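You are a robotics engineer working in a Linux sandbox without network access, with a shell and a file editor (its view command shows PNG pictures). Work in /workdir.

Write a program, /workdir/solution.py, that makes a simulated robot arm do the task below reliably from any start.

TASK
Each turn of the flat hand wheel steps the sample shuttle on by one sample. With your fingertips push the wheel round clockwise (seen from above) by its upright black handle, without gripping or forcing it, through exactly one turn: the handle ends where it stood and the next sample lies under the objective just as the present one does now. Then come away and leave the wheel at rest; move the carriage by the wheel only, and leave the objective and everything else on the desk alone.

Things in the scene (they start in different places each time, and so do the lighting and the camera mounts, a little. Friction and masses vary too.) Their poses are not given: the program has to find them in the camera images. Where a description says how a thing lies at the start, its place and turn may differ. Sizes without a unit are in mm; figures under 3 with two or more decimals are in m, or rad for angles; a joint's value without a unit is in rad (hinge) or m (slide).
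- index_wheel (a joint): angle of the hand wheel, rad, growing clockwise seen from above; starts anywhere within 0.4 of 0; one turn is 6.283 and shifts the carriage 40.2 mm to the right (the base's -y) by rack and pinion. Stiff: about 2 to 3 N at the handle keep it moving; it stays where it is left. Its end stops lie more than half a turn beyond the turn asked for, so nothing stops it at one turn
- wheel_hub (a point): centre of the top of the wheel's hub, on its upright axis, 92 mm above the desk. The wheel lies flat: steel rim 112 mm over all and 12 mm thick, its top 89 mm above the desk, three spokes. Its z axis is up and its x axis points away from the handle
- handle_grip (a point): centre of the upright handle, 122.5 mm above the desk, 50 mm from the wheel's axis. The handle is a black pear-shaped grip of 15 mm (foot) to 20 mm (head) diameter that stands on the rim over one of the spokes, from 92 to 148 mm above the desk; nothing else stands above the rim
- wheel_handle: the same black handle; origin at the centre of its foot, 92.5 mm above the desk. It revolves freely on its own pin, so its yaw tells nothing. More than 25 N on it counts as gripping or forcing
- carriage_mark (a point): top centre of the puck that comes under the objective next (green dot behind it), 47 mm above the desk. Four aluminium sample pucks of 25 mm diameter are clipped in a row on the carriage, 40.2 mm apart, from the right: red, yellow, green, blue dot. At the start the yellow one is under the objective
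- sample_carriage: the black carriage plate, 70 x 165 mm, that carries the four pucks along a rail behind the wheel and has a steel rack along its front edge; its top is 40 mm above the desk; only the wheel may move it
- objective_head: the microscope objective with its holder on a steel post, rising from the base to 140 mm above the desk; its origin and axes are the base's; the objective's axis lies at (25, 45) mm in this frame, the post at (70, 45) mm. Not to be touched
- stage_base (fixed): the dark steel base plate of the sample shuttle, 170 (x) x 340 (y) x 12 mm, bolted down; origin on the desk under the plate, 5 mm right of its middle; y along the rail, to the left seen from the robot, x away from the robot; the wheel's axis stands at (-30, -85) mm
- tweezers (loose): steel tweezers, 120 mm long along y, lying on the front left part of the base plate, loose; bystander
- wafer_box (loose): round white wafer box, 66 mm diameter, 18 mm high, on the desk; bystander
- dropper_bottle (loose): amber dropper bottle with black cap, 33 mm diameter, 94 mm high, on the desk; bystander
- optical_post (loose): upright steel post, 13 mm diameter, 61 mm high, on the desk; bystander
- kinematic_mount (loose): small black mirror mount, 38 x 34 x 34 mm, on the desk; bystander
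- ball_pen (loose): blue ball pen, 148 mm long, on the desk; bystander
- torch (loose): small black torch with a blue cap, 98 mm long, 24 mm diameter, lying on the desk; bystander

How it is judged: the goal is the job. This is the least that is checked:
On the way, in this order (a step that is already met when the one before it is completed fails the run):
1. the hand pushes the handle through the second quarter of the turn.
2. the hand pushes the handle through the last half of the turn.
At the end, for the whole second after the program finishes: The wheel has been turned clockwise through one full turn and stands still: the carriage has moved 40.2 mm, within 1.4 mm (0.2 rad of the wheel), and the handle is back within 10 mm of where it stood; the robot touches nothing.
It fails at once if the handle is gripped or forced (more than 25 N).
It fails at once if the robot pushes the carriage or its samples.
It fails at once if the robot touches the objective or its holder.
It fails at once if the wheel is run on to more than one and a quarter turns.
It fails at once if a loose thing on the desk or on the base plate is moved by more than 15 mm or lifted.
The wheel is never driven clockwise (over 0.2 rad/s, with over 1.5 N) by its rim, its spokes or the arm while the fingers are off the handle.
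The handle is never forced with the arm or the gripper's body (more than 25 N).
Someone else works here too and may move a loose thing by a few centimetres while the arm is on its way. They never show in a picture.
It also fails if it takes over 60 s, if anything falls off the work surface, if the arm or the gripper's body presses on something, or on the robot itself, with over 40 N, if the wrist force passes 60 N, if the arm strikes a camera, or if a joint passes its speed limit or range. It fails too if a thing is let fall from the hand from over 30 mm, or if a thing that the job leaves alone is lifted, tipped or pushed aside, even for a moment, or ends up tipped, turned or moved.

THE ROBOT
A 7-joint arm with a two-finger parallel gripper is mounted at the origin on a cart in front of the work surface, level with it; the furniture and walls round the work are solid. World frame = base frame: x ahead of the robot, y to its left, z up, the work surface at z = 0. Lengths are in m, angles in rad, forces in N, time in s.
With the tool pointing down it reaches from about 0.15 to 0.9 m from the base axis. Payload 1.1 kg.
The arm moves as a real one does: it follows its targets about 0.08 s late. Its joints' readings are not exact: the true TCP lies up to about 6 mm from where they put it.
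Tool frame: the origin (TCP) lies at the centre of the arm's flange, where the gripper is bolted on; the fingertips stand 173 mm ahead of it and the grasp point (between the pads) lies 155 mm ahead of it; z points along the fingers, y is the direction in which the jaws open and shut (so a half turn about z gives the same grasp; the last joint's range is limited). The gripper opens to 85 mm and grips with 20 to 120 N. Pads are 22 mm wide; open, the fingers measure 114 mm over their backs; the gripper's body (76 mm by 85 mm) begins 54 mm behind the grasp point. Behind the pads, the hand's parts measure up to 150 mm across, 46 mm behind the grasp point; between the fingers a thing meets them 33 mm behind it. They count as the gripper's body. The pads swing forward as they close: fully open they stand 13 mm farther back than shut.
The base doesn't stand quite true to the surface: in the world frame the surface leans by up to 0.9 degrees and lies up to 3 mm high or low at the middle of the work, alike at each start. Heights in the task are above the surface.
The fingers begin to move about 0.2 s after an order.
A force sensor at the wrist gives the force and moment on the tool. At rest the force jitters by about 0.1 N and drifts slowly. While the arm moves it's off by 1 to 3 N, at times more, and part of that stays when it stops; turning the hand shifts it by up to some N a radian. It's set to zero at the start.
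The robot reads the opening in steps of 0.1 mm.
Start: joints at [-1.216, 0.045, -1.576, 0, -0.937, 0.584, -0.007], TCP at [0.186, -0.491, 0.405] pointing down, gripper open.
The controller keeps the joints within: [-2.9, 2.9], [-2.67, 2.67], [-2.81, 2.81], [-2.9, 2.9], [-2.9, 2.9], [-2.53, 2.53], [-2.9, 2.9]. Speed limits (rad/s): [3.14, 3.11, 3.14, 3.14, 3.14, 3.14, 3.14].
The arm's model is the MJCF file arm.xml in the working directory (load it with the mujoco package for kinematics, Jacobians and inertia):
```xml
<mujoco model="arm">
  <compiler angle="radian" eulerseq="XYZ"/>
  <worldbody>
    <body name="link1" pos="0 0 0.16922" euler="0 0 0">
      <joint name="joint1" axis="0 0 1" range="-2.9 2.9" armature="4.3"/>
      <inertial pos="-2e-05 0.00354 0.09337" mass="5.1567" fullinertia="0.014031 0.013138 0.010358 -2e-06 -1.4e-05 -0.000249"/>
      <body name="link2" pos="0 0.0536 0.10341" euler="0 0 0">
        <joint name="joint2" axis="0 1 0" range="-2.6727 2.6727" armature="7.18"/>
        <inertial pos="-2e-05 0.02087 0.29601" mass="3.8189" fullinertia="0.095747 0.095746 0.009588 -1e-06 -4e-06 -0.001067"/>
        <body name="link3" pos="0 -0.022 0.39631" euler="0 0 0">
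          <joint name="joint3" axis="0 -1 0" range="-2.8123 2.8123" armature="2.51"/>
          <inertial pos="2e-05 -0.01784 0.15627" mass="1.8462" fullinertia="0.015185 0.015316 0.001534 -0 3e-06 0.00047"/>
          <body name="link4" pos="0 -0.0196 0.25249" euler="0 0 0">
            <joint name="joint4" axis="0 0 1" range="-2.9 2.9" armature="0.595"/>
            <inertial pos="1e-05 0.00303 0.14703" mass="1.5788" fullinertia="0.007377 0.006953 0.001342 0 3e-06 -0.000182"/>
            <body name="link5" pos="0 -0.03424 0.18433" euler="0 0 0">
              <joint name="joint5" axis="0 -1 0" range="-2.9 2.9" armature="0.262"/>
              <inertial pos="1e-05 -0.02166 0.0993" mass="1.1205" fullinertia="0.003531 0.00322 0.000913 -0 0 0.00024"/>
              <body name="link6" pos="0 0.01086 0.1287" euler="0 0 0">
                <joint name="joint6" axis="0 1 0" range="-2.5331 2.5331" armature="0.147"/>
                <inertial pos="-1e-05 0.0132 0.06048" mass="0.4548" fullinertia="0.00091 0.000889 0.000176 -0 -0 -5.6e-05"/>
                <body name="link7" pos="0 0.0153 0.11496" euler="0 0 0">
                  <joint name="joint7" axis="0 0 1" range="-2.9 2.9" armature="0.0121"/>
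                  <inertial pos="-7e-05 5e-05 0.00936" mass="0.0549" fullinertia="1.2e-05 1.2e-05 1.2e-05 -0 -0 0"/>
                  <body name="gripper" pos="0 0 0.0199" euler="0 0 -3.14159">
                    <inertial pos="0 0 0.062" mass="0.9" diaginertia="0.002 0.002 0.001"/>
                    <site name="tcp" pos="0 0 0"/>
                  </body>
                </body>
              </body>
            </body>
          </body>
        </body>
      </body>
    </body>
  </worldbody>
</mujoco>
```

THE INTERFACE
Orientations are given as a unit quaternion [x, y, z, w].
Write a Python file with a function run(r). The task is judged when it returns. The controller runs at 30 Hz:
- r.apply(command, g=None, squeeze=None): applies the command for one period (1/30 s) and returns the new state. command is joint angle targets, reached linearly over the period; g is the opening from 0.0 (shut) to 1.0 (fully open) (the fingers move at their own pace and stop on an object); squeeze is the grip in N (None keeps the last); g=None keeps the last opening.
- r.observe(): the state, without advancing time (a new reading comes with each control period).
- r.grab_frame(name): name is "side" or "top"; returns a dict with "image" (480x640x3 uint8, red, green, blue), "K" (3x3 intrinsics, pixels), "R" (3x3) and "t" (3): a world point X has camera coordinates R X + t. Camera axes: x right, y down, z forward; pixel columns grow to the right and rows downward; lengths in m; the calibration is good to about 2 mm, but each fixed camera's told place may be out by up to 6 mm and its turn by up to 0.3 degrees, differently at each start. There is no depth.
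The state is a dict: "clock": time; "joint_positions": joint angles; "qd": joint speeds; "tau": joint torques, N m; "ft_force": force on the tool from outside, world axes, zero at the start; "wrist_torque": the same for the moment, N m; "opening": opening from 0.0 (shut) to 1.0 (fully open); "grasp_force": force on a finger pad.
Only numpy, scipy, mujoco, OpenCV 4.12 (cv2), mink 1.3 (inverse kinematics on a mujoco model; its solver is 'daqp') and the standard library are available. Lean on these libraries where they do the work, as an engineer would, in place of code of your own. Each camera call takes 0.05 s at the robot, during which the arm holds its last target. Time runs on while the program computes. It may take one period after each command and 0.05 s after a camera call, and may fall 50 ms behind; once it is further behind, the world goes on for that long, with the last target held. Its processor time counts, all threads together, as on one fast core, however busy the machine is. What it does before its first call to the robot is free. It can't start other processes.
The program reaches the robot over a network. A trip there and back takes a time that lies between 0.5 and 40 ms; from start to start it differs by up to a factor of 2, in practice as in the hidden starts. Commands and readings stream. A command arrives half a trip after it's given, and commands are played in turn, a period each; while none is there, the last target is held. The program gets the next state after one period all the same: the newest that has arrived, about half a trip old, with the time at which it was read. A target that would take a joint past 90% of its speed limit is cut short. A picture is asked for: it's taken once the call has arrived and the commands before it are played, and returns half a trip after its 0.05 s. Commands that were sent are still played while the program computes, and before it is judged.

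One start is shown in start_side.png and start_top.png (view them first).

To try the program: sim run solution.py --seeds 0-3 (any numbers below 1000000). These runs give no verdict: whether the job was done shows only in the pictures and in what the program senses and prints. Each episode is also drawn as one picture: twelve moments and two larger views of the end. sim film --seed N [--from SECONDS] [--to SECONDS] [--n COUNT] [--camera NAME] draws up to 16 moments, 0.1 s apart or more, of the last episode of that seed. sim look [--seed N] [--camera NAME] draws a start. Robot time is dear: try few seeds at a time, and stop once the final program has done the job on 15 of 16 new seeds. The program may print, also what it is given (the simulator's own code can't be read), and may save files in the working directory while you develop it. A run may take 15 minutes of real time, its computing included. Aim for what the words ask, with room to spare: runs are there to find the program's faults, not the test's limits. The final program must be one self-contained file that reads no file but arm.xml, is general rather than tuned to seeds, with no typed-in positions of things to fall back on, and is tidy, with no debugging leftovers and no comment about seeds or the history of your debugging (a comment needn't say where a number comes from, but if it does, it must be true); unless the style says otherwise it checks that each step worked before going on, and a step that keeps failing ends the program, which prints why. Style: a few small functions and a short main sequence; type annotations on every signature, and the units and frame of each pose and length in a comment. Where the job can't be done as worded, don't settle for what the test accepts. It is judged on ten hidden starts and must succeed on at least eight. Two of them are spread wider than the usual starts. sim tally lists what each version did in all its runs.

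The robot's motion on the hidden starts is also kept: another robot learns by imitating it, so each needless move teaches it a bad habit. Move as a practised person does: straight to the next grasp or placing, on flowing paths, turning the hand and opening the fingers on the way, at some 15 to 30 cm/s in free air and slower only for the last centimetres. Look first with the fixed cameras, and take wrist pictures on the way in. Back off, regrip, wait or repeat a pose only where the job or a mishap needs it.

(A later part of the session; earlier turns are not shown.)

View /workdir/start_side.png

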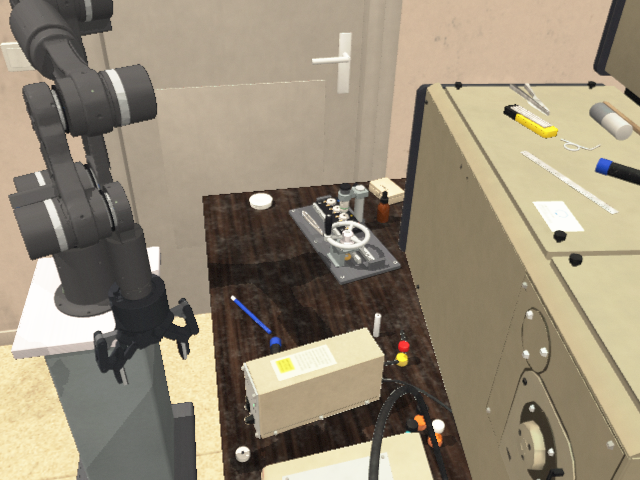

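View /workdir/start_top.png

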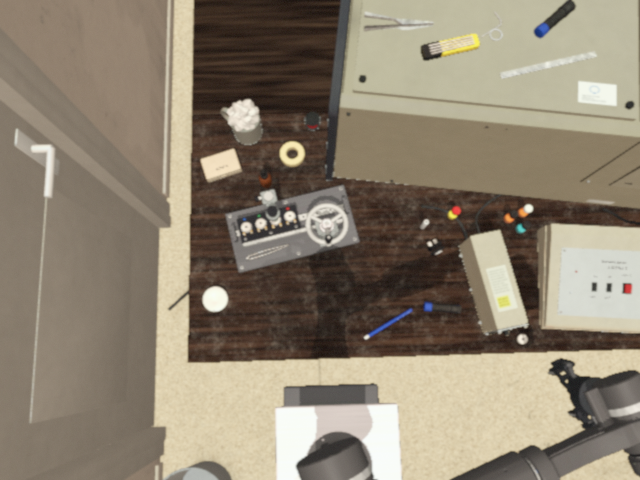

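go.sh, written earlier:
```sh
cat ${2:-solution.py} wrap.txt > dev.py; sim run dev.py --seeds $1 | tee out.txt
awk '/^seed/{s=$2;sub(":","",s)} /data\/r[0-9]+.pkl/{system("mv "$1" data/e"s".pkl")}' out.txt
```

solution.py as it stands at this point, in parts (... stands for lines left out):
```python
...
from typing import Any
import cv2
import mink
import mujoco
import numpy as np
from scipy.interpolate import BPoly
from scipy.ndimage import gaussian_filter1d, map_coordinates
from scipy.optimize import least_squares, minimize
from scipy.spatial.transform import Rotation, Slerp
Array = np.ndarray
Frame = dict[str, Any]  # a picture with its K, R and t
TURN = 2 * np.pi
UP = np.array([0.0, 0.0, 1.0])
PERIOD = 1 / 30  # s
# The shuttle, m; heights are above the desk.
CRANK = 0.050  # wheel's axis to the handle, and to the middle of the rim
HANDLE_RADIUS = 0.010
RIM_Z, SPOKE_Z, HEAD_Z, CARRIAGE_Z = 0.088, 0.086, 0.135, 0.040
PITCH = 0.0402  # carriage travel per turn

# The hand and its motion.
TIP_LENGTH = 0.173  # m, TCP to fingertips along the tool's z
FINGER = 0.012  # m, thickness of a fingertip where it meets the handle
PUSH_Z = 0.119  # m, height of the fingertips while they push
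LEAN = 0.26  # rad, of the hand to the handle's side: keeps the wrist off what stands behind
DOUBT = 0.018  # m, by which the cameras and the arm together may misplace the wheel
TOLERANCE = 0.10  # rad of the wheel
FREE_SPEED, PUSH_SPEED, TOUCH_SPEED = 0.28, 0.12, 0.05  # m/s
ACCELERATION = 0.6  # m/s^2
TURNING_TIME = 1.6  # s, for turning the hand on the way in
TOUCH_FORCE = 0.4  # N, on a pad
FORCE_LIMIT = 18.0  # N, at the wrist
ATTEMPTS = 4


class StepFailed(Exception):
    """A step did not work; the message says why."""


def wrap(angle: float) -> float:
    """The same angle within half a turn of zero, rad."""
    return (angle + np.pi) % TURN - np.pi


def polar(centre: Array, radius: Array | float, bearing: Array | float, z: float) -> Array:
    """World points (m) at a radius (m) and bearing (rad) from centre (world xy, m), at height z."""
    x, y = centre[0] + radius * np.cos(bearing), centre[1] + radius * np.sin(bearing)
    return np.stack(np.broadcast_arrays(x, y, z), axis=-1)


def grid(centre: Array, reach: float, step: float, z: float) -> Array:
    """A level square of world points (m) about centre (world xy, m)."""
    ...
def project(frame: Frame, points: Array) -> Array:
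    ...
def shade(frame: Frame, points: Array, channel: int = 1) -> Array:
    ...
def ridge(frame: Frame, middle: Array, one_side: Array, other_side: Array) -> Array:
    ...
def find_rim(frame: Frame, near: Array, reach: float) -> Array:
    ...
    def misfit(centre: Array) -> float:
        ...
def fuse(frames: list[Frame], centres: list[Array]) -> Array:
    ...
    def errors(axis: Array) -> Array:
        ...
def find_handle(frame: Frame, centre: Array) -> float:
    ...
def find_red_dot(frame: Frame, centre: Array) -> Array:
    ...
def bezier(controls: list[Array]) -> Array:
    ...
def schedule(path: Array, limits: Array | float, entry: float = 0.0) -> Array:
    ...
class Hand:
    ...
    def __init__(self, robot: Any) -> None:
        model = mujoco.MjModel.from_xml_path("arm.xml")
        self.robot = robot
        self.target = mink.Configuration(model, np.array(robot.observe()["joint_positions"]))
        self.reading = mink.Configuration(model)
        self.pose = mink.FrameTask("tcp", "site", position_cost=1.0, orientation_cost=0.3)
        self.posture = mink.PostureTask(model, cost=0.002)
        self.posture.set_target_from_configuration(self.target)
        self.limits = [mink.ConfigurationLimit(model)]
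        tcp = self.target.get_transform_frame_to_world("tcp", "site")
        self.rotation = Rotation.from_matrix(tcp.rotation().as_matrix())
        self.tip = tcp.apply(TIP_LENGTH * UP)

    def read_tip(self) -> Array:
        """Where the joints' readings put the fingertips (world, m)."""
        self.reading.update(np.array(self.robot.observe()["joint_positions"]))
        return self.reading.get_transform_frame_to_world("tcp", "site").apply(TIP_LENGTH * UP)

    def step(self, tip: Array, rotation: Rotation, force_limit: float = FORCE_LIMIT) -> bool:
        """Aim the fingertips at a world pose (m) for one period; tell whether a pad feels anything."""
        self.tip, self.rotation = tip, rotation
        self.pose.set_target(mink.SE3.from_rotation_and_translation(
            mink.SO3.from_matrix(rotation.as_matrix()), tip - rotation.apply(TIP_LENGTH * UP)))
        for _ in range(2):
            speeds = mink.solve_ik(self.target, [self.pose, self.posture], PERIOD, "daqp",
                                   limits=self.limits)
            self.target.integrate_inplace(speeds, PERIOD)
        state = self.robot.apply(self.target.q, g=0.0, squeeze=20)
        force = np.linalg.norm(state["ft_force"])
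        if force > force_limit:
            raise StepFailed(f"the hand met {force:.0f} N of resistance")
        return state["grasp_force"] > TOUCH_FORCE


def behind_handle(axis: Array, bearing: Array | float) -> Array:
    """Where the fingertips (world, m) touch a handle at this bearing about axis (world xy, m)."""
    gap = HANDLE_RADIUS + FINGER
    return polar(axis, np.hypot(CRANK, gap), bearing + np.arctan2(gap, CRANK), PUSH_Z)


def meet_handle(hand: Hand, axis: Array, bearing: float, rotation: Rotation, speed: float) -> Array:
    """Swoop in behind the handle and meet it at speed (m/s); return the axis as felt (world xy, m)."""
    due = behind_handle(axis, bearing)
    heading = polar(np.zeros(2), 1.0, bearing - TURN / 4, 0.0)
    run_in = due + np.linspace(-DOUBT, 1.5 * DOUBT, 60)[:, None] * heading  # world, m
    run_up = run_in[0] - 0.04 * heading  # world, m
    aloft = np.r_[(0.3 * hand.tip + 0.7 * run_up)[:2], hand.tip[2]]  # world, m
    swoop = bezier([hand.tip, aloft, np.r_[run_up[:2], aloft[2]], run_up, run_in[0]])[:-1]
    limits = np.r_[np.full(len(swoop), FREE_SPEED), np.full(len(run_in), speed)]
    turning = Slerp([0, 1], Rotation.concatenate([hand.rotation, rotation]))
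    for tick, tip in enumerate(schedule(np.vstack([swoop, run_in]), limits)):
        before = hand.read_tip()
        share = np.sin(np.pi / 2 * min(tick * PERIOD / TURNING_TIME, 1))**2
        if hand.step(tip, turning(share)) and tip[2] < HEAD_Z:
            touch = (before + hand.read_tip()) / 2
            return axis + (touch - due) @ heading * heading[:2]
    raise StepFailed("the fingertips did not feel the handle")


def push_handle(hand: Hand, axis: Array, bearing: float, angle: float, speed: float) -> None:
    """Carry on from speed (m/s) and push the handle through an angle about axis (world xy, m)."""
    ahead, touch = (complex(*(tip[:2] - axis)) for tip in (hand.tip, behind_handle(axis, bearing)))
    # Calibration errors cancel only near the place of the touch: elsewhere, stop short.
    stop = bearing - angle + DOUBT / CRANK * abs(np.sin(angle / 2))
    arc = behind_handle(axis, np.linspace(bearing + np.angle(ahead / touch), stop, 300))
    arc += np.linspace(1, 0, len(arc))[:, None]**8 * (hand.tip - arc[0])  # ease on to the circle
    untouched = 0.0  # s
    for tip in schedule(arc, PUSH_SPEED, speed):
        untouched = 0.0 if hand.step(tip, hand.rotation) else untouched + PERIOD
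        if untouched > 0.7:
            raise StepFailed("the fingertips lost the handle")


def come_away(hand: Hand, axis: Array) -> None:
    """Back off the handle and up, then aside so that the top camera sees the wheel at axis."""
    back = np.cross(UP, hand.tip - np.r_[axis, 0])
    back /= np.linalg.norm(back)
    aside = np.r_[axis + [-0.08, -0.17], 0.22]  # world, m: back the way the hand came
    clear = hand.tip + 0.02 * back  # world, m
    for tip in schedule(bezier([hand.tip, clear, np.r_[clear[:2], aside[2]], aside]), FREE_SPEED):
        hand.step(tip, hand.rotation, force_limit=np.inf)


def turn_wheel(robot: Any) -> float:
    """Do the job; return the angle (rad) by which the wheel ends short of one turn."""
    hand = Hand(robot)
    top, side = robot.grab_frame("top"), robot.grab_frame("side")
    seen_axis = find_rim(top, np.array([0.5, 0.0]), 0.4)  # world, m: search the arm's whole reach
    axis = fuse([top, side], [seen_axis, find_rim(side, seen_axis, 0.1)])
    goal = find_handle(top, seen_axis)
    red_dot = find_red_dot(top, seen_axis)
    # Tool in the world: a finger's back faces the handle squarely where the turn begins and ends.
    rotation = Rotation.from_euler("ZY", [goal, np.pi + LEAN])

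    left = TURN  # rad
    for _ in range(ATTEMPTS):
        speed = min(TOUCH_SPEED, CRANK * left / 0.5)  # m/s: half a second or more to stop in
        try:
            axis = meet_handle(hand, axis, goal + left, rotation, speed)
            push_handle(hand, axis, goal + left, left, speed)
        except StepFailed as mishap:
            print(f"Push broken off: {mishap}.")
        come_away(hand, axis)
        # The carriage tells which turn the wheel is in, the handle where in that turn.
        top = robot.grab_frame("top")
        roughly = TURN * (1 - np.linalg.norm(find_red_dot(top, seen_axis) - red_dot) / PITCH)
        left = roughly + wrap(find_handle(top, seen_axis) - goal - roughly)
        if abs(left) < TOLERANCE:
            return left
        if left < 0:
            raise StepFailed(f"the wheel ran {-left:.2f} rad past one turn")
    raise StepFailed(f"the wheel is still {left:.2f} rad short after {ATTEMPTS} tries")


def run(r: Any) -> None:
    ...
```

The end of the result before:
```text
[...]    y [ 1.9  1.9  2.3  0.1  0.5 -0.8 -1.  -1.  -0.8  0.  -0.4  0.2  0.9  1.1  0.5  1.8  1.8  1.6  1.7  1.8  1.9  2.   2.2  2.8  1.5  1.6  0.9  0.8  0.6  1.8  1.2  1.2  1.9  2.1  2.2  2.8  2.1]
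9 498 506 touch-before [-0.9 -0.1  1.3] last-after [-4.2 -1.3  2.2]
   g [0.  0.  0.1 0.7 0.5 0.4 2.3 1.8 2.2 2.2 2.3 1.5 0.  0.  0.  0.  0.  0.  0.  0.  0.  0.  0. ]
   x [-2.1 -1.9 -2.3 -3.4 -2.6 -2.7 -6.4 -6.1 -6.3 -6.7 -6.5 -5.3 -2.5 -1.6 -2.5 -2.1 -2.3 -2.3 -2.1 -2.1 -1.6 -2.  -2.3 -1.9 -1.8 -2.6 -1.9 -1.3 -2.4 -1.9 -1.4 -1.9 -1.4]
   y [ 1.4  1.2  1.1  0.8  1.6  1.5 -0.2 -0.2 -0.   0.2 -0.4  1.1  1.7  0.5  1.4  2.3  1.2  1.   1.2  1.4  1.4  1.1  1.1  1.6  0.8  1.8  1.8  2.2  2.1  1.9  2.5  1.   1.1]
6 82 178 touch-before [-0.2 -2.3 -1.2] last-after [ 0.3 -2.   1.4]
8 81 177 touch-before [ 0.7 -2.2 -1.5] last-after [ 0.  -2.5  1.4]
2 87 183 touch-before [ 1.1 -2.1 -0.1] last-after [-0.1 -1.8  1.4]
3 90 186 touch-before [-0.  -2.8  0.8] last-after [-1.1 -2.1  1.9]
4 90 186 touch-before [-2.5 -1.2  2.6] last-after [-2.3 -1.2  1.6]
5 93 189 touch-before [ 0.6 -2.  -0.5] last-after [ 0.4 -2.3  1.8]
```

```bash
cd /workdir; python - <<'E'
s=open('solution.py').read()
def sub(a,b):
    global s
    assert s.count(a)==1,a
    s=s.replace(a,b)
sub("TIP_LENGTH = 0.173  # m, TCP to fingertips along the tool's z","TIP_LENGTH = 0.155  # m along the tool's z, from the TCP to the \"tip\": the middle of the pads")
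sub("PUSH_Z = 0.119  # m, height of the fingertips while they push","PUSH_Z = 0.133  # m, world height of the tip while it pushes")
sub("FINGER = 0.012","FINGER = 0.010")
sub('''    gap = HANDLE_RADIUS + FINGER
    return polar(axis, np.hypot(CRANK, gap), bearing + np.arctan2(gap, CRANK), PUSH_Z)''','''    return polar(axis, CRANK, bearing + np.arcsin((HANDLE_RADIUS + FINGER) / CRANK), PUSH_Z)''')
sub("and tip[2] < HEAD_Z:","and np.linalg.norm(tip - due) < 2 * DOUBT:")
sub('''says why."""
''','''says why."""


class Slipped(StepFailed):
    """The fingertips slid off the handle, which lay in the direction side (unit world xy)."""

    def __init__(self, side: Array) -> None:
        super().__init__("the fingertips slid off the handle")
        self.side = side
''')
sub('''    untouched = 0.0  # s
''','''    pressed, free = [hand.read_force()], []
''')
sub('''        untouched = 0.0 if hand.step(tip, hand.rotation) else untouched + PERIOD
        if untouched > 0.7:
            raise StepFailed("the fingertips lost the handle")
''','''        if hand.step(tip, hand.rotation):
            pressed, free = pressed[-5:] + [hand.read_force()], []
        else:
            free.append(hand.read_force())
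        if len(free) * PERIOD > 0.5:
            side = (np.median(free, axis=0) - np.mean(pressed, axis=0))[:2]
            raise Slipped(side / np.linalg.norm(side))
''')
sub('''    def step(''','''    def read_force(self) -> Array:
        """The force on the hand (world axes, N)."""
        return np.array(self.robot.observe()["ft_force"])

    def step(''')
sub('''{mishap}.")
''','''{mishap}.")
            if isinstance(mishap, Slipped):
                axis = axis + HANDLE_RADIUS * mishap.side
''')
open('solution.py','w').write(s)
E
cat > st.sh <<'E'
{ cat solution.py; echo "_f=fuse"; echo "def fuse(*a): return _f(*a)+[$2,$3]"; echo "PUSH_Z+=$4"; } > st.py; echo "== inject $2 $3 $4"; bash go.sh $1 st.py | grep -v -e drawn -e pkl -e printed
E
bash st.sh 7 -0.010 0 0.007; bash st.sh 6 0.012 0 -0.006;  bash st.sh 9 -0.027 0 0
```

```text
== inject -0.010 0 0.007
seed 7: ran (15.29 s)
  peaks (forces smoothed over 0.04 s; joint_speed as a share of its limit): {'wrist_N': 16.36, 'joint_speed': 0.28}
    axis [0.469 0.001] bearing 3.02 late -2.2 mm
    Push broken off: the hand met 21 N of resistance.
    axis [ 0.469 -0.001] bearing 5.44 late -10.3 mm
    axis [0.476 0.006] bearing 3.13 late -9.0 mm
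    Done: the wheel stands -0.025 rad from one full turn.
    pad max 8.9 gaps 192 of 290, ft max 21.3
1 run
== inject 0.012 0 -0.006
seed 6: ran (8.39 s)
  peaks (forces smoothed over 0.04 s; joint_speed as a share of its limit): {'wrist_N': 8.22, 'joint_speed': 0.26}
    axis [ 0.547 -0.074] bearing 3.20 late -2.9 mm
    Done: the wheel stands -0.015 rad from one full turn.
    pad max 3.0 gaps 21 of 89, ft max 9.3
1 run
== inject -0.027 0 0
seed 9: ran (15.72 s)
  peaks (forces smoothed over 0.04 s; joint_speed as a share of its limit): {'wrist_N': 29.2, 'joint_speed': 0.5}
    axis [ 0.549 -0.004] bearing 3.93 late -29.6 mm
    Push broken off: the hand met 20 N of resistance.
    axis [ 0.57  -0.025] bearing 0.26 late -7.5 mm
    axis [ 0.568 -0.018] bearing 4.08 late -7.9 mm
    Done: the wheel stands -0.025 rad from one full turn.
    pad max 11.3 gaps 197 of 307, ft max 32.0
1 run
```

```bash
cd /workdir; cat > lg.py <<'E'
import sys,pickle,numpy as np,mujoco
from solution import *
np.set_printoptions(precision=1,suppress=True,linewidth=160)
m=mujoco.MjModel.from_xml_path('arm.xml');D=mujoco.MjData(m)
def fk(q):
    D.qpos[:]=q;mujoco.mj_kinematics(m,D);return D.site_xpos[0]+D.site_xmat[0].reshape(3,3)[:,2]*.155
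for s,lo,hi,st_ in eval(sys.argv[1]):
    log,fr=pickle.load(open(f'data/e{s}.pkl','rb'));a=find_rim(fr[0][2],np.array([.5,0]),.4);print('seed',s,a*1e3)
    for k in range(lo,hi,st_):
        q,st=log[k];p=(fk(st['joint_positions'])-np.r_[a,0])*1e3;R=D.site_xmat[0].reshape(3,3)
        print(k,p,'%.2f'%np.arctan2(p[1],p[0]),st['ft_force'],'tool',R.T@st['ft_force'],round(st['opening'],3),round(st['grasp_force'],1))
E
python lg.py "[(7,82,156,2),(9,70,142,2),(6,80,176,3)]"; sim film --seed 7 --from 4.6 --to 5.5 --n 4 --camera side
```

```text
seed 7 [481.6   1.6]
82 [-61.4 -15.9 139.7] -2.89 [-3.5 -1.5  1.1] tool [-2.9  1.9 -1.9] -0.0 1.5
84 [-61.2 -13.  139.3] -2.93 [-3.2 -2.   3.1] tool [-2.   2.4 -3.7] -0.0 1.3
86 [-61.5  -8.9 139.2] -3.00 [-2.8 -1.5  1.9] tool [-2.   1.9 -2.5] -0.0 1.2
88 [-61.8  -2.8 139.2] -3.10 [-2.8 -2.6  2.4] tool [-1.8  2.9 -3. ] -0.0 1.4
90 [-61.9   4.9 139.2] 3.06 [-3.6 -1.1  2.4] tool [-2.7  1.5 -3.2] -0.0 1.4
92 [-61.1  12.7 138.7] 2.94 [-4.  -2.5  1.7] tool [-3.1  3.  -2.6] -0.0 1.4
94 [-58.4  20.4 138.6] 2.81 [-4.  -0.9  2.2] tool [-3.2  1.4 -3.1] -0.0 1.1
96 [-54.5  27.4 138.5] 2.68 [-5.2 -0.2  3.1] tool [-4.2  0.8 -4.3] -0.0 1.2
98 [-49.3  33.7 138.5] 2.54 [-4.6  0.6  3.1] tool [-3.7  0.  -4.1] -0.0 1.3
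100 [-42.9  38.9 138.6] 2.41 [-4.7  0.8  1. ] tool [-4.3 -0.2 -2.2] -0.0 1.4
102 [-35.8  42.9 138.6] 2.27 [-4.5  2.2 -0.4] tool [-4.7 -1.6 -0.8] -0.0 1.4
104 [-28.2  45.8 138.5] 2.12 [-4.3  1.6 -0.5] tool [-4.4 -1.1 -0.6] -0.0 1.3
106 [-20.3  47.5 138.5] 1.98 [-3.7  1.1 -0.3] tool [-3.7 -0.7 -0.7] 0.0 1.3
108 [-12.4  48.5 138.4] 1.82 [-4.6  1.3  0.2] tool [-4.5 -0.7 -1.4] 0.0 1.3
110 [ -4.5  47.7 138.4] 1.67 [-4.6  1.3  0.4] tool [-4.5 -0.7 -1.6] 0.0 1.3
112 [  3.2  44.8 138.4] 1.50 [-4.6  0.6 -0.9] tool [-4.8 -0.  -0.3] 0.0 1.4
114 [ 10.4  40.8 138.4] 1.32 [-3.4  1.1 -2.5] tool [-4.  -0.7  1.5] 0.0 1.5
116 [ 16.9  36.1 138.4] 1.13 [-4.3  2.3 -3.2] tool [-5.2 -1.8  2. ] 0.0 1.8
118 [ 22.6  30.4 138.5] 0.93 [-6.7 -0.  -3.2] tool [-7.3  0.9  1.4] 0.0 2.2
120 [ 27.2  23.8 138.5] 0.72 [-6.8  0.8 -2.4] tool [-7.2  0.1  0.6] 0.0 2.8
122 [ 30.8  16.7 138.6] 0.50 [-6.8  2.4 -3.2] tool [-7.7 -1.6  1.3] -0.0 3.0
124 [ 33.8   9.4 138.9] 0.27 [-4.5  3.4 -3.7] tool [-5.6 -2.8  2.3] -0.0 2.0
126 [ 35.6   1.6 139.2] 0.05 [-5.2  4.6 -2.4] tool [-6.1 -3.9  0.9] -0.0 3.2
128 [ 34.6  -5.4 138.9] -0.16 [-15.3  12.3   8.3] tool [-14.2 -10.3 -12.2] -0.0 8.9
130 [ 36.1 -13.1 139.4] -0.35 [-2.1  0.5 -1.3] tool [-2.4 -0.2  0.7] -0.0 1.2
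132 [ 36.5 -17.  139.6] -0.43 [-1.3  1.3 -0. ] tool [-1.4 -1.2 -0.4] -0.0 0.9
134 [ 36.9 -15.4 140.1] -0.39 [-2.1  0.5 -1. ] tool [-2.3 -0.2  0.4] -0.0 0.0
136 [ 38.2 -12.  143.2] -0.31 [-0.8  0.9 -0.3] tool [-0.9 -0.8  0. ] 0.0 0.0
138 [ 37.4  -9.7 148.9] -0.25 [-1.4  2.2 -0.8] tool [-1.8 -2.   0.4] 0.0 0.0
140 [ 35.6  -9.4 156.9] -0.26 [-1.7  1.3 -1.2] tool [-2.1 -1.1  0.7] 0.0 0.0
142 [ 32.4 -12.  166.4] -0.35 [-1.9  0.8 -0.1] tool [-1.9 -0.6 -0.5] 0.0 0.0
144 [ 27.2 -18.4 176.3] -0.59 [-0.3  2.1  1.1] tool [-0.2 -2.  -1.3] 0.0 0.0
146 [ 20.8 -27.3 186.8] -0.92 [-1.6  2.3 -1.2] tool [-2.1 -2.1  0.7] 0.0 0.0
148 [ 13.5 -39.2 197.6] -1.24 [-1.   2.1  0.9] tool [-0.9 -2.  -1.2] 0.0 0.0
150 [  3.6 -53.  205.9] -1.50 [-0.2 -0.8  0.3] tool [-0.   0.8 -0.3] 0.0 0.0
152 [ -7.5 -67.6 211.7] -1.68 [-0.1  0.4  1.1] tool [ 0.1 -0.4 -1.1] 0.0 0.0
154 [-18.9 -82.3 216. ] -1.80 [-2.4 -0.1 -0.3] tool [-2.3  0.4 -0.4] 0.0 0.0
seed 9 [584.8  -4. ]
70 [-27.7 -88.7 173.3] -1.87 [-0.6  1.9  1.1] tool [ 1.2 -1.7 -0.8] 0.0 0.0
72 [-26.2 -81.2 161.2] -1.88 [-1.3  2.5 -0.2] tool [ 0.8 -2.7  0.4] 0.0 0.0
74 [-28.  -74.8 149.6] -1.93 [-1.   1.9  0.7] tool [ 0.7 -2.1 -0.5] 0.0 0.0
76 [-31.9 -69.4 140. ] -2.00 [-0.8  2.4  0.3] tool [ 1.2 -2.3  0. ] 0.0 0.0
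78 [-35.9 -65.3 133.3] -2.07 [-0.   0.3  1.6] tool [ 0.6 -0.2 -1.5] -0.0 0.8
80 [-40.1 -61.8 131.1] -2.15 [-1.7  0.3  1.6] tool [-0.6 -1.4 -1.8] -0.0 1.0
82 [-43.4 -59.1 131.5] -2.20 [-0.9 -0.6 -1.7] tool [-1.4 -0.2  1.3] -0.0 1.4
84 [-48.1 -55.7 131.9] -2.28 [-2.4 -2.1 -3.9] tool [-4.1 -0.2  3. ] -0.0 1.9
86 [-53.3 -50.1 132.4] -2.39 [-1.8 -2.9 -3.6] tool [-4.2  0.8  2.6] -0.0 1.7
88 [-58.1 -42.7 132.9] -2.51 [-2.1 -1.  -2.2] tool [-2.6 -0.8  1.5] -0.0 1.3
90 [-61.9 -34.8 133.1] -2.63 [-2.4 -1.  -2.3] tool [-2.9 -1.   1.6] -0.0 1.4
92 [-64.1 -26.7 133. ] -2.75 [-3.7 -0.5 -2.2] tool [-3.5 -2.2  1.4] -0.0 1.5
94 [-64.7 -18.4 133. ] -2.86 [-3.2 -1.  -0.3] tool [-2.9 -1.6 -0.5] -0.0 1.5
96 [-64.1 -10.1 133. ] -2.99 [-3.3 -1.  -0.5] tool [-3.  -1.7 -0.3] -0.0 1.3
98 [-63.3  -1.9 133. ] -3.11 [-4.7 -0.4 -0.5] tool [-3.6 -3.  -0.4] -0.0 1.2
100 [-60.9   5.6 133. ] 3.05 [-5.1 -0.5  0.7] tool [-3.7 -3.3 -1.7] -0.0 1.3
102 [-56.   11.9 133.1] 2.93 [-4.4  0.1 -0.4] tool [-3.  -3.2 -0.4] -0.0 1.3
104 [-49.7  17.3 133. ] 2.81 [-4.7 -0.  -0.7] tool [-3.4 -3.3 -0.1] 0.0 1.4
106 [-42.2  21.8 132.9] 2.66 [-4.5 -1.1 -1.9] tool [-4.3 -2.5  0.8] 0.0 1.4
108 [-34.1  25.2 132.9] 2.51 [-3.9 -0.3 -1.2] tool [-3.2 -2.5  0.4] 0.0 1.5
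110 [-26.3  27.5 132.8] 2.33 [-4.4 -0.9  0.3] tool [-3.5 -2.5 -1.3] 0.0 1.6
112 [-18.5  28.7 132.7] 2.14 [-4.5 -0.4 -0.3] tool [-3.4 -3.  -0.6] -0.0 1.9
114 [-10.7  28.5 132.6] 1.93 [-5.  -1.1  0. ] tool [-4.2 -2.8 -1.1] -0.0 2.5
116 [ -3.2  27.3 132.5] 1.69 [-7.7 -3.7  1.8] tool [-7.3 -2.9 -3.8] -0.0 4.0
118 [  4.1  25.8 132.5] 1.41 [-6.   0.6  1. ] tool [-3.4 -4.7 -1.9] -0.0 2.1
120 [ 11.4  22.6 132.4] 1.10 [-5.5  3.4  0.8] tool [-1.2 -6.3 -1.1] -0.0 1.7
122 [ 16.7  17.6 132.1] 0.81 [-12.5  -1.9   6.2] tool [-8.2 -7.6 -8.6] -0.0 5.6
124 [ 20.3  11.4 132. ] 0.51 [-20.   -2.7  12.6] tool [-12.3 -12.5 -16. ] -0.0 8.6
126 [ 22.8   5.2 131.9] 0.22 [-25.7  -4.7  18.4] tool [-16.3 -15.2 -23. ] -0.0 11.3
128 [ 23.1   3.7 131.9] 0.16 [-23.9  -2.   16.5] tool [-13.7 -15.7 -20.2] -0.0 10.4
130 [ 22.7   4.6 132.6] 0.20 [-17.2  -5.2  -2.4] tool [-16.   -8.5  -1.5] -0.0 8.5
132 [ 21.3   6.7 134.6] 0.30 [-9.6 -0.1 -8.8] tool [-8.8 -6.6  6.9] -0.0 4.1
134 [ 20.8   7.7 141.1] 0.35 [-6.8  0.7 -5.2] tool [-5.4 -5.3  4. ] -0.0 2.4
136 [ 20.3   6.9 151. ] 0.33 [-0.5  1.5 -1.1] tool [ 0.4 -1.4  1.2] -0.0 0.0
138 [ 15.8   2.6 162.2] 0.16 [-1.1  2.  -0.6] tool [ 0.5 -2.2  0.8] 0.0 0.0
140 [  9.6  -6.1 174.1] -0.56 [-1.5  3.1  0.1] tool [ 1.2 -3.3  0.2] 0.0 0.0
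seed 6 [531.6 -74.6]
80 [-29.5 -26.  126.7] -2.42 [-2.6 -0.8 -0.3] tool [-2.6  0.6 -0.4] 0.0 0.0
83 [-28.5 -21.7 127.6] -2.49 [-0.  -3.8 -0.2] tool [-0.3  3.8  0.2] -0.0 1.3
86 [-28.9 -15.6 128.3] -2.65 [ 2.5 -4.   1.4] tool [ 2.6  4.2 -0.7] -0.0 2.2
89 [-30.6  -5.5 128.5] -2.96 [-0.9 -2.9  0.1] tool [-1.   2.9 -0.3] -0.0 1.9
92 [-31.1   6.9 128.1] 2.92 [-3.  -3.5  2.8] tool [-2.3  3.3 -3.5] -0.0 1.6
95 [-29.7  18.4 127.8] 2.59 [-2.1 -5.2  4.3] tool [-1.1  5.1 -4.7] -0.0 2.4
98 [-25.4  29.5 127. ] 2.28 [-5.3 -1.8  2.6] tool [-4.5  1.5 -3.9] -0.0 1.3
101 [-16.3  37.7 126.7] 1.98 [-4.9 -3.5  0. ] tool [-4.9  3.2 -1.3] -0.0 1.4
104 [ -5.   44.2 126.5] 1.68 [-6.3 -0.9  0.8] tool [-5.9  0.5 -2.4] -0.0 1.4
107 [  7.   47.3 126.3] 1.42 [-5.5 -1.4  0.4] tool [-5.2  1.1 -1.8] -0.0 1.4
110 [ 19.8  47.5 126.3] 1.18 [-3.8  1.5 -1.8] tool [-4.  -1.7  0.8] -0.0 1.1
113 [ 31.7  45.7 126.4] 0.97 [-3.1  2.1 -2.1] tool [-3.4 -2.2  1.2] -0.0 1.3
116 [ 42.7  39.8 126.4] 0.75 [-3.4  2.  -2.3] tool [-3.7 -2.2  1.4] -0.0 1.2
119 [ 52.   31.5 126.6] 0.54 [-2.3  2.  -2.7] tool [-2.8 -2.1  2. ] -0.0 1.0
122 [ 58.9  21.6 126.7] 0.35 [-3.   2.7 -1.9] tool [-3.2 -2.8  1.2] -0.0 1.4
125 [ 63.8  10.1 127.3] 0.16 [-1.9  2.7  0.7] tool [-1.5 -2.8 -1.2] -0.0 0.7
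128 [ 66.6  -2.2 128.1] -0.03 [-1.2  4.   1.3] tool [-0.6 -4.  -1.5] -0.0 0.1
131 [ 65.8 -14.3 128.4] -0.21 [-1.1  0.9  5.7] tool [ 0.5 -0.9 -5.8] -0.0 0.0
134 [ 64.  -26.4 128.7] -0.39 [ 0.2 -0.7  0.3] tool [ 0.3  0.7 -0.3] -0.0 1.3
137 [ 58.1 -36.8 128.5] -0.56 [ 2.3 -1.3  4.2] tool [ 3.3  1.5 -3.5] -0.0 2.3
140 [ 47.8 -44.5 128.3] -0.75 [ 1.1 -0.7  4.5] tool [ 2.2  0.8 -4.1] -0.0 2.0
143 [ 35.8 -49.7 127.8] -0.95 [ 0.5 -0.4  4. ] tool [ 1.5  0.4 -3.7] -0.0 1.8
146 [ 23.2 -52.3 127.3] -1.15 [ 0.9 -0.2  1.2] tool [ 1.1  0.2 -0.9] 0.0 0.0
149 [ 10.6 -52.4 126.7] -1.37 [0.9 0.2 2.5] tool [ 1.5 -0.1 -2.2] 0.0 0.0
152 [ -0.8 -50.1 127. ] -1.59 [ 0.8 -0.2  0.3] tool [ 0.8  0.2 -0.1] 0.0 0.0
155 [-11.8 -45.9 127.1] -1.82 [ 1.7 -1.5 -0.4] tool [1.5 1.6 0.8] -0.0 0.0
158 [-21.2 -38.  127.1] -2.08 [-0.5 -2.8  2.5] tool [ 0.1  2.8 -2.5] -0.0 0.0
161 [-26.9 -30.  127.4] -2.30 [ 1.7 -2.5  0.8] tool [ 1.7  2.6 -0.4] -0.0 1.5
164 [-29.7 -25.3 127.3] -2.44 [-0.4 -1.7  2.4] tool [ 0.1  1.6 -2.5] -0.0 1.7
167 [-29.9 -24.8 127.3] -2.45 [-1.1 -2.1  2.7] tool [-0.5  2.  -2.9] -0.0 1.8
170 [-30.  -25.3 127.3] -2.44 [-1.9 -0.3  1.9] tool [-1.4  0.2 -2.3] -0.0 1.3
173 [-30.2 -29.7 129.5] -2.37 [-2.8  0.1 -0.8] tool [-2.9 -0.3  0. ] 0.0 0.0
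picture: /workdir/pics/part_1_7.png
```

```bash
cd /workdir; { cat solution.py; cat <<'E'

import pickle,time
def run(r):
    hand=Hand(r); top,side=r.grab_frame("top"),r.grab_frame("side")
    a=find_rim(top,np.array([.5,0]),.4); s=find_rim(side,a,.1); ax0=fuse([top,side],[a,s]); g=find_handle(top,a)
    rot=Rotation.from_euler("ZY",[g,np.pi+LEAN]); ax=meet_handle(hand,ax0,g,rot,.05)
    b=g+wrap(np.arctan2(*(hand.tip[:2]-ax)[::-1])-g); rec=[]
    for k in range(1,9):
        e=g+.42-k*TURN/8; arc=polar(ax,.053,np.linspace(b,e,50),PUSH_Z); b=e
        arc+=np.linspace(1,0,50)[:,None]*(hand.tip-arc[0])
        for t in list(schedule(arc,.1))+[arc[-1]]*2: hand.step(t,rot)
        rec.append((r.grab_frame("side"),hand.read_tip()))
    come_away(hand,ax)
    pickle.dump((top,side,a,s,ax0,ax,g,rec),open("data/c%d.pkl"%time.time_ns(),"wb")); print(a)
E
} > cal.py; sim run cal.py --seeds 4-9 | grep -v drawn
cat > cal2.py <<'E'
import glob,pickle,cv2
from solution import *
from v1 import read_spokes
np.set_printoptions(precision=1,suppress=True,linewidth=160)
rows=[];data=[]
for f in sorted(glob.glob('data/c*.pkl')):
    top,side,a,s,ax0,ax,g,rec=pickle.load(open(f,'rb'))
    exp=g-TURN/8*np.arange(1,9); th=np.array([read_spokes(fr,s,e,.45) for (fr,t),e in zip(rec,exp)])
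    lead=(exp-th)*50; A=np.c_[np.ones(8),np.sin(exp),-np.cos(exp)]; c=np.linalg.lstsq(A,lead,rcond=None)[0]
    print(a*1e3,round(g,2),'lead',lead,'mean,ex,ey',c,'touchshift',(ax-ax0)*1e3,'top err',(a-ax)*1e3+c[1:],'side err',(s-ax)*1e3+c[1:])
    data.append((g,th,np.array([t[:2]-ax for fr,t in rec])))
    u,v=project(side,np.r_[s,.12]).astype(int); rows.append(np.hstack([cv2.resize(fr['image'][v-50:v+35,u-40:u+40,::-1],None,fx=3,fy=3,interpolation=cv2.INTER_CUBIC) for fr,t in rec]))
cv2.imwrite('a.png',(255*(np.vstack(rows)/255)**.6).astype(np.uint8));pickle.dump(data,open('data/geo.pk','wb'))
E
python cal2.py
```

View /workdir/a.png

```text
seed 4: ran (12.28 s)
  peaks (forces smoothed over 0.04 s; joint_speed as a share of its limit): {'wrist_N': 4.5, 'joint_speed': 0.24}
  printed:
    [ 0.54459318 -0.05785486]
seed 5: ran (12.62 s)
  peaks (forces smoothed over 0.04 s; joint_speed as a share of its limit): {'wrist_N': 4.14, 'joint_speed': 0.39}
  printed:
    [0.6167258  0.02976825]
seed 6: ran (12.21 s)
  peaks (forces smoothed over 0.04 s; joint_speed as a share of its limit): {'wrist_N': 4.26, 'joint_speed': 0.26}
  printed:
    [ 0.53161499 -0.0745708 ]
seed 7: ran (12.21 s)
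  peaks (forces smoothed over 0.04 s; joint_speed as a share of its limit): {'wrist_N': 4.4, 'joint_speed': 0.28}
  printed:
    [0.48164844 0.00160547]
seed 8: ran (12.42 s)
  peaks (forces smoothed over 0.04 s; joint_speed as a share of its limit): {'wrist_N': 4.27, 'joint_speed': 0.35}
  printed:
    [0.521099   0.01640839]
seed 9: ran (12.49 s)
  peaks (forces smoothed over 0.04 s; joint_speed as a share of its limit): {'wrist_N': 4.68, 'joint_speed': 0.5}
  printed:
    [ 0.5847692  -0.00395331]
6 run
[531.6 -74.6] 3.2 lead [ 2.5  1.5  2.7  6.5  1.7 22.5  3.2  1.2] mean,ex,ey [ 5.2 -5.1 -1.4] touchshift [ 0.1 -2.7] top err [-8.2  1.2] side err [-2.8  2.3]
[616.7  29.8] 3.59 lead [-5.5 -4.8 -1.   8.7 12.   8.   7.2  0.5] mean,ex,ey [ 3.2 -5.4 -6.7] touchshift [ 4.3 -9. ] top err [-9.2  1.9] side err [-10.    3.4]
[544.6 -57.9] 2.65 lead [ -7.8  -8.   -2.   18.8 -22.3  14.7   5.7  -2.3] mean,ex,ey [-0.4 -4.6  1. ] touchshift [-0.5 -0.9] top err [-6.4  5.3] side err [-3.2 -4.8]
[481.6   1.6] 3.02 lead [-5.5 -3.8 -0.   2.2  8.2  5.7  7.  -0. ] mean,ex,ey [ 1.7 -6.2 -1. ] touchshift [-0.5 -3.7] top err [-2.9  3.2] side err [-8.6  0.5]
[521.1  16.4] 3.47 lead [ -4.   -3.8 -22.3  12.   12.7   9.5  10.5  -1.3] mean,ex,ey [  1.7 -11.3  -4.3] touchshift [ 0.9 -2.6] top err [-12.6   2. ] side err [-12.8 -10.8]
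[584.8  -4. ] 3.93 lead [ 2.   2.2  7.7  7.   6.5 20.8 -0.5  1.5] mean,ex,ey [ 5.9 -0.2 -5.4] touchshift [ 8.8 -8.7] top err [-0.6  3.5] side err [-16.8  -0.3]
```

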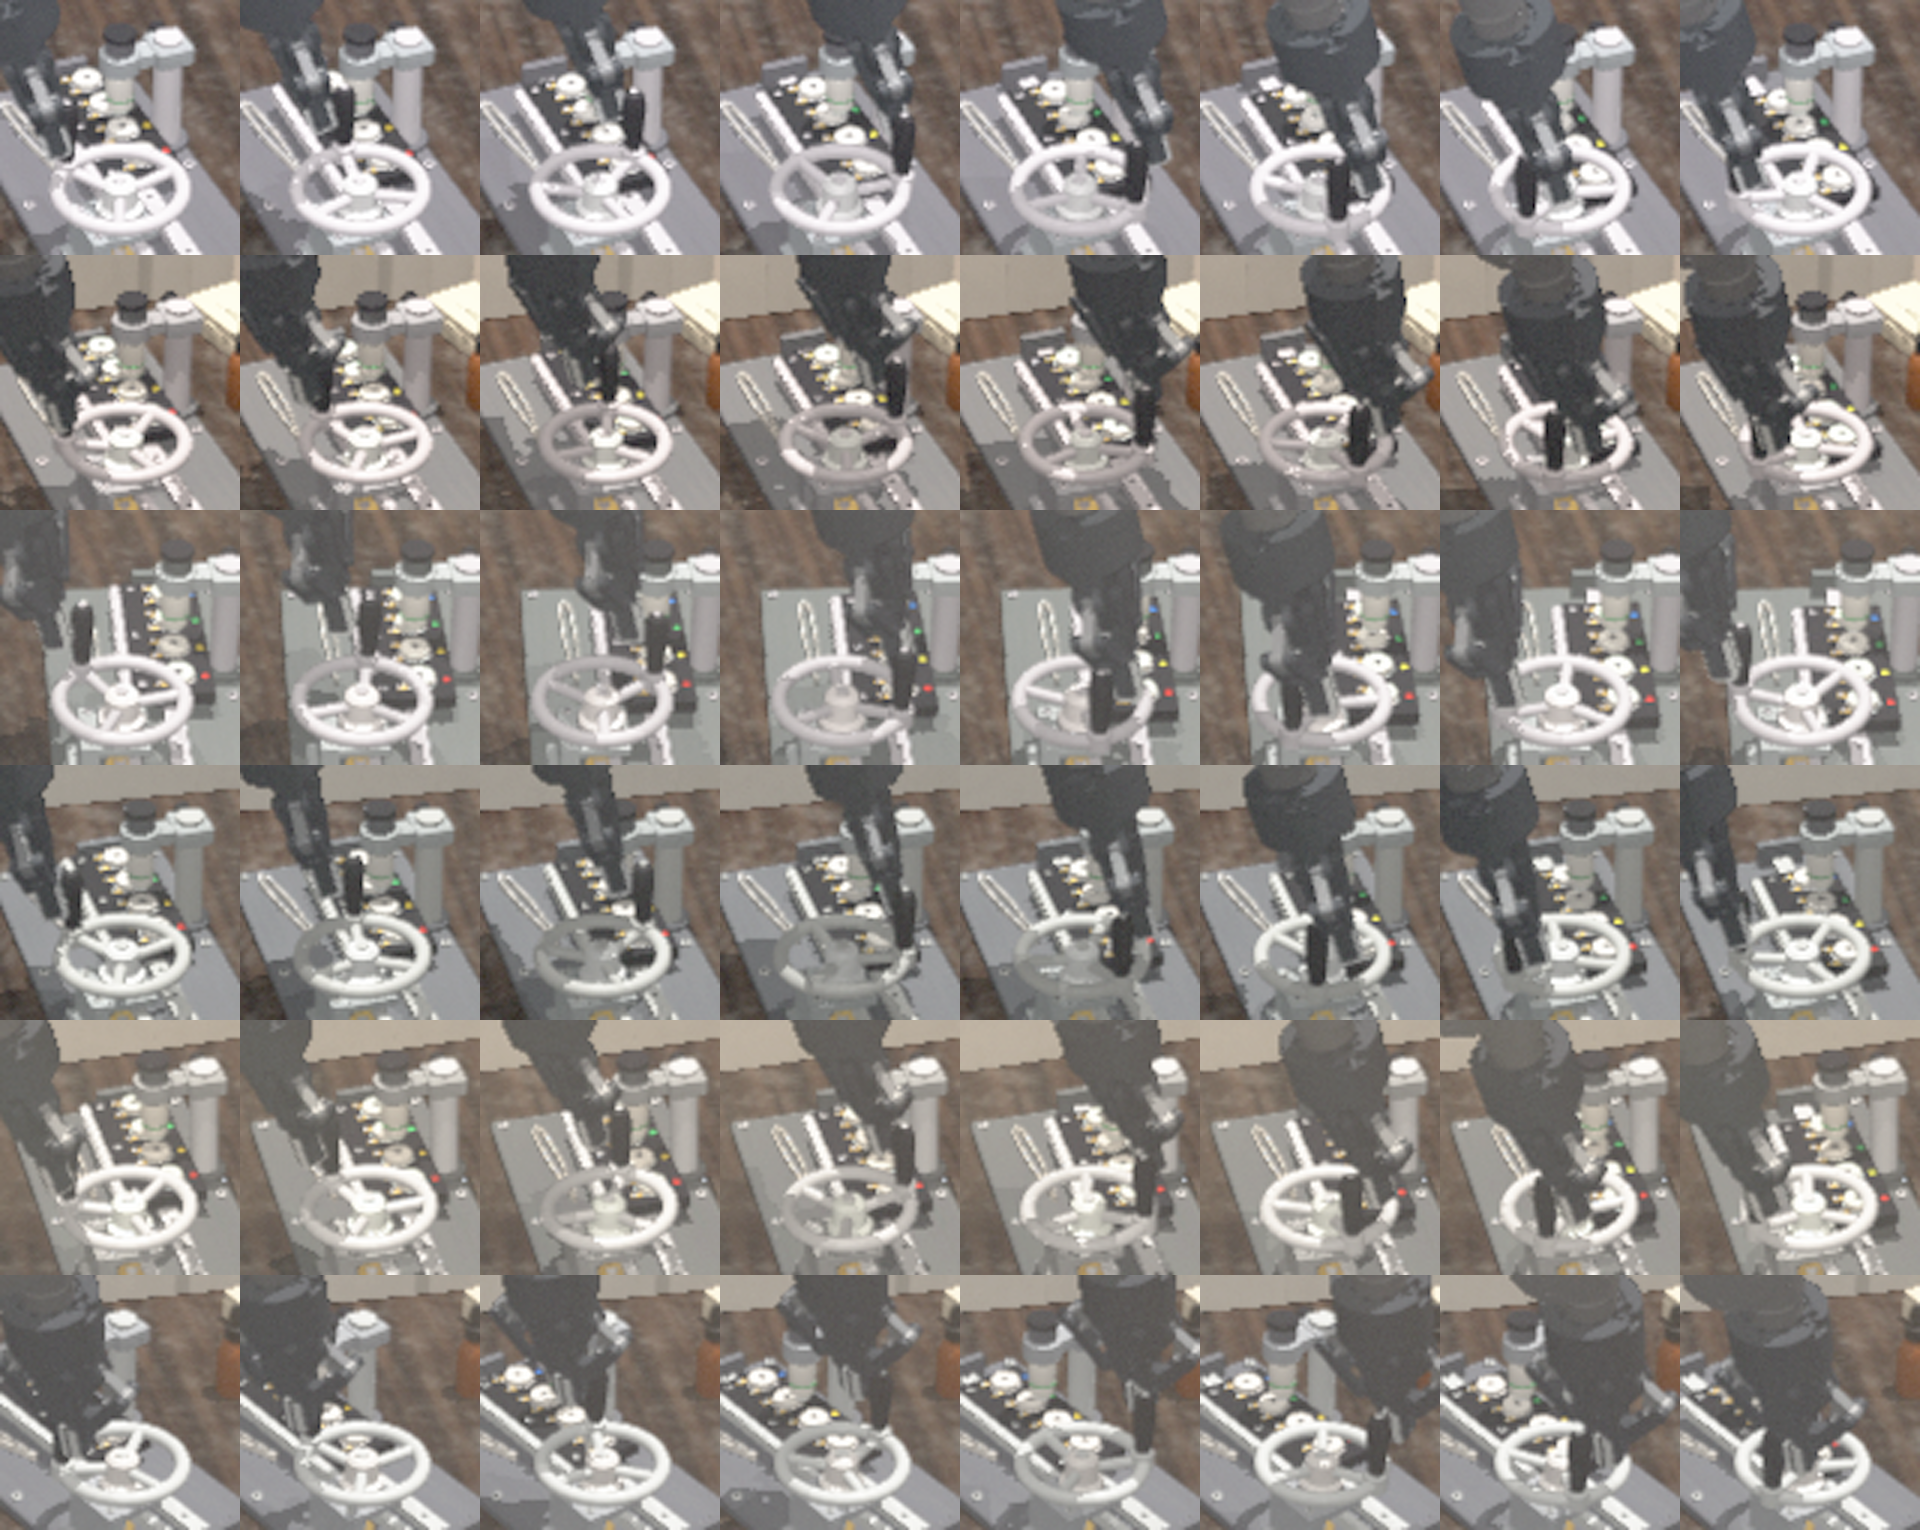

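```bash
cd /workdir; cat > fit.py <<'E'
import pickle,numpy as np
from scipy.optimize import least_squares
np.set_printoptions(precision=1,suppress=True,linewidth=160)
D=pickle.load(open('data/geo.pk','rb'))
def sd(p,a,b):
    q=np.stack([abs(p.real)-a,abs(p.imag)-b]);return np.hypot(*np.maximum(q,0))+np.minimum(q.max(0),0)-10
def res(x):
    o=[]
    for i,(g,th,t) in enumerate(D):
        p=(50*np.exp(1j*th)-1e3*(t[:,0]+1j*t[:,1]))*np.exp(-1j*g)-(x[2+2*i]+1j*x[3+2*i]);o.append(sd(p,x[0],x[1]))
    return np.concatenate(o)
f=least_squares(res,np.r_[11,11,np.zeros(12)],loss='cauchy');print(f.x[:2],'\noutward,behind\n',f.x[2:].reshape(-1,2),f.x[2:].reshape(-1,2).mean(0),'\n',f.fun.reshape(6,8))
a,b=f.x[:2]
def worst(R,e):
    ph=np.linspace(0,6.28,90)[:,None];d=np.linspace(1.4,-.4,500)
    c=R*np.exp(1j*ph)+e;h=50*np.exp(1j*(np.angle(c)-d));s=sd(h-c,a,b)
    if not (s<0).any(1).all(): return 99
    k=(s<0).argmax(1);i=np.arange(90);return (50*(d[0]-d[1])/(s[i,k-1]-s[i,k])).max()
for R in (50,52,54,55,56,58):
    print(R,np.array([worst(R,e) for e in (0,6,9,12,14,16,18)]),np.array([worst(R,1j*e) for e in (6,9,12,14,16)]))
E
python fit.py
```

```text
[11.5 12. ] 
outward,behind
 [[-2.   0.1]
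 [ 6.8  1.9]
 [12.3  3.5]
 [ 5.   1.2]
 [ 9.2  2. ]
 [-2.8  5.9]] [4.7 2.4] 
 [[ -4.2  -0.5  -3.9   5.1  -1.8  23.1  -0.4   0.2]
 [ -4.1   1.9   0.3   5.6   0.1   0.7  -0.2   1.1]
 [  0.1   4.3   4.6  13.8 -12.2   1.7   0.    0. ]
 [ -4.5   0.7  -1.3   0.   -0.7   0.3  -0.8   0.1]
 [ -0.4   5.6 -15.6   8.8  -0.2  -0.2   2.3  -0.4]
 [  1.1   0.4  -3.5   0.6   0.3  23.3  -0.4   6.6]]
50 [1.4 1.7 1.8 2.1 2.3 3.1 4. ] [1.8 1.9 2.2 2.4 3.3]
52 [1.3 1.6 1.8 1.8 2.3 2.4 3.9] [1.6 1.9 1.9 2.4 2.4]
54 [ 1.2  1.4  1.6  1.9  2.4  3.9 99. ] [1.4 1.6 1.9 2.2 3.4]
55 [ 1.2  1.3  1.6  2.1  3.   6.9 99. ] [1.4 1.5 1.9 2.7 5. ]
56 [ 1.1  1.4  1.7  2.5  3.9 99.  99. ] [ 1.3  1.6  2.2  3.4 99. ]
58 [ 1.2  1.6  2.1  3.9 99.  99.  99. ] [ 1.5  2.   3.4 99.  99. ]
```

```bash
cd /workdir; python - <<'E'
import pickle,numpy as np,mujoco
np.set_printoptions(precision=0,suppress=True,linewidth=220)
m=mujoco.MjModel.from_xml_path('arm.xml');D=mujoco.MjData(m)
for s in range(9):
    log,_=pickle.load(open(f'data/e{s}.pkl','rb'));g=np.array([st['grasp_force'] for q,st in log]);a=np.flatnonzero(g>.4)[0]
    D.qpos[:]=log[a][0];mujoco.mj_kinematics(m,D);R=D.site_xmat[0].reshape(3,3)
    T=np.array([st['wrist_torque'] for q,st in log])@R*1e3
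    print(s,T[a-8:a,2],T[a:a+10,2])
E
```

```text
0 [-10. -23. -17. -19. -14. -19. -12. -21.] [-13.  -6. -11. -28. -17. -18. -13. -23. -30. -38.]
1 [-36. -19. -37. -44. -39. -36. -41. -36.] [-22. -23. -23. -30. -35. -41. -46. -38. -49. -56.]
2 [ 5. -4.  0. -1.  5. -1. -9. -5.] [-5. -6.  6.  6. -3.  1.  6. 22. 18. -2.]
3 [ 8. -5.  1. 13.  8. -4. -0. -2.] [ -2.   5.  -7.  -5.   7.   2.   8.  -4. -16. -15.]
4 [ -1.  -7.  -3.  -3. -17. -12. -11.   1.] [  9.  10.   8.   7.  -6.  -8.  -8. -19.  -7.  -6.]
5 [-124. -115. -119. -125. -136. -128. -121. -120.] [-118. -111. -121. -120. -120. -128. -139. -143. -138. -117.]
6 [63. 61. 63. 47. 53. 57. 48. 62.] [ 64.  79.  86.  87. 106. 115.  90.  75.  40.  41.]
7 [-28. -19. -20. -25. -16. -17. -13. -15.] [-12.  -2.   8. -14.  -0. -14. -22. -20. -35.  -5.]
8 [32. 25. 36. 27. 27. 33. 33. 31.] [32. 29. 26. 32. 36. 39. 33. 33. 29.  3.]
```

```bash
cd /workdir; python - <<'E'
s=open('solution.py').read()
def sub(a,b):
    global s
    assert s.count(a)==1,a
    s=s.replace(a,b)
def between(a,b,new):
    global s
    i=s.index(a);j=s.index(b,i);s=s[:i]+new+s[j:]
between("TIP_LENGTH =","LEAN =",'''TIP = np.array([-0.004, 0.0, 0.155])  # m, tool frame: the point of the shut pads that is led
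FINGER = 0.013  # m, thickness of a fingertip where it meets the handle
PUSH_RADIUS = 0.052  # m, of the tip's circle: much less would wedge, much more would slide off
PUSH_Z = 0.135  # m, world height of the tip while it pushes
''')
s=s.replace("TIP_LENGTH * UP","TIP")
sub("0.28, 0.12, 0.05","0.28, 0.10, 0.05")
sub("TOUCH_FORCE = 0.4  # N, on a pad\nFORCE_LIMIT = 18.0","TOUCH_FORCE, WEDGE_FORCE = 0.4, 4.5  # N, on a pad\nFORCE_LIMIT = 15.0")
sub("polar(axis, CRANK, bearing + np.arcsin((HANDLE_RADIUS + FINGER) / CRANK), PUSH_Z)","polar(axis, PUSH_RADIUS, bearing + lag, PUSH_Z)")
sub("    return polar(axis, PUSH_RADIUS","    lag = np.arcsin((HANDLE_RADIUS + FINGER) / PUSH_RADIUS)  # rad\n    return polar(axis, PUSH_RADIUS")
between("class Slipped","def wrap",'''class OffCentre(StepFailed):
    """The fingertips got beside the handle; side is the direction it lay in (unit world xy)."""

    def __init__(self, message: str, force: Array) -> None:
        """The force is the handle's on the hand (world axes, N)."""
        super().__init__(message)
        self.side = -force[:2] / np.linalg.norm(force[:2])


''')
sub("-> bool:","-> float:")
sub("tell whether a pad feels anything.","return the force on a pad (N).")
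sub('return state["grasp_force"] > TOUCH_FORCE','return state["grasp_force"]')
sub("hand.step(tip, turning(share)) and","hand.step(tip, turning(share)) > TOUCH_FORCE and")
between("    pressed, free = [hand","def come_away",'''    pressed, free = [hand.read_force()], []  # forces at the last contacts, and since then
    for tip in schedule(arc, PUSH_SPEED, speed):
        pad, force = hand.step(tip, hand.rotation), hand.read_force()
        if pad > WEDGE_FORCE:
            raise OffCentre("the fingertips began to wedge against the handle", force)
        if pad > TOUCH_FORCE:
            pressed, free = pressed[-5:] + [force], []
        else:
            free.append(force)
        if len(free) * PERIOD > LOST_TIME:
            last_push = np.mean(pressed, axis=0) - np.median(free, axis=0)
            raise OffCentre("the fingertips slid off the handle", last_push)


''')
sub("ATTEMPTS = 4","LOST_TIME = 0.8  # s without a touch, after which the handle counts as lost\nATTEMPTS = 4")
sub("isinstance(mishap, Slipped)","isinstance(mishap, OffCentre)")
open('solution.py','w').write(s)
E
bash st.sh 7 -0.010 0 0.005; bash st.sh 6 0.008 0 -0.006;  bash st.sh 4 -0.014 0.005 0; bash st.sh 9 0.012 0.012 0
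```

```text
== inject -0.010 0 0.005
seed 7: ran (9.03 s)
  peaks (forces smoothed over 0.04 s; joint_speed as a share of its limit): {'wrist_N': 4.2, 'joint_speed': 0.28}
    axis [0.469 0.001] bearing 3.02 late +0.4 mm
    Done: the wheel stands +0.015 rad from one full turn.
    pad max 2.3 gaps 0 of 106, ft max 6.6
1 run
== inject 0.008 0 -0.006
seed 6: ran (9.09 s)
  peaks (forces smoothed over 0.04 s; joint_speed as a share of its limit): {'wrist_N': 7.45, 'joint_speed': 0.25}
    axis [ 0.543 -0.074] bearing 3.20 late +3.5 mm
    Done: the wheel stands +0.025 rad from one full turn.
    pad max 3.3 gaps 0 of 108, ft max 8.8
1 run
== inject -0.014 0.005 0
seed 4: ran (13.73 s)
  peaks (forces smoothed over 0.04 s; joint_speed as a share of its limit): {'wrist_N': 7.46, 'joint_speed': 0.25}
    axis [ 0.533 -0.056] bearing 2.65 late +10.8 mm
    Push broken off: the fingertips slid off the handle.
    axis [ 0.546 -0.053] bearing 2.45 late -2.2 mm
    Done: the wheel stands +0.035 rad from one full turn.
    pad max 3.5 gaps 121 of 238, ft max 7.2
1 run
== inject 0.012 0.012 0
seed 9: ran (17.62 s)
  peaks (forces smoothed over 0.04 s; joint_speed as a share of its limit): {'wrist_N': 1.02, 'joint_speed': 0.49}
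    Push broken off: the fingertips did not feel the handle.
    Push broken off: the fingertips did not feel the handle.
    Push broken off: the fingertips did not feel the handle.
    Push broken off: the fingertips did not feel the handle.
    Stopped: the wheel is still 6.28 rad short after 4 tries.
1 run
```

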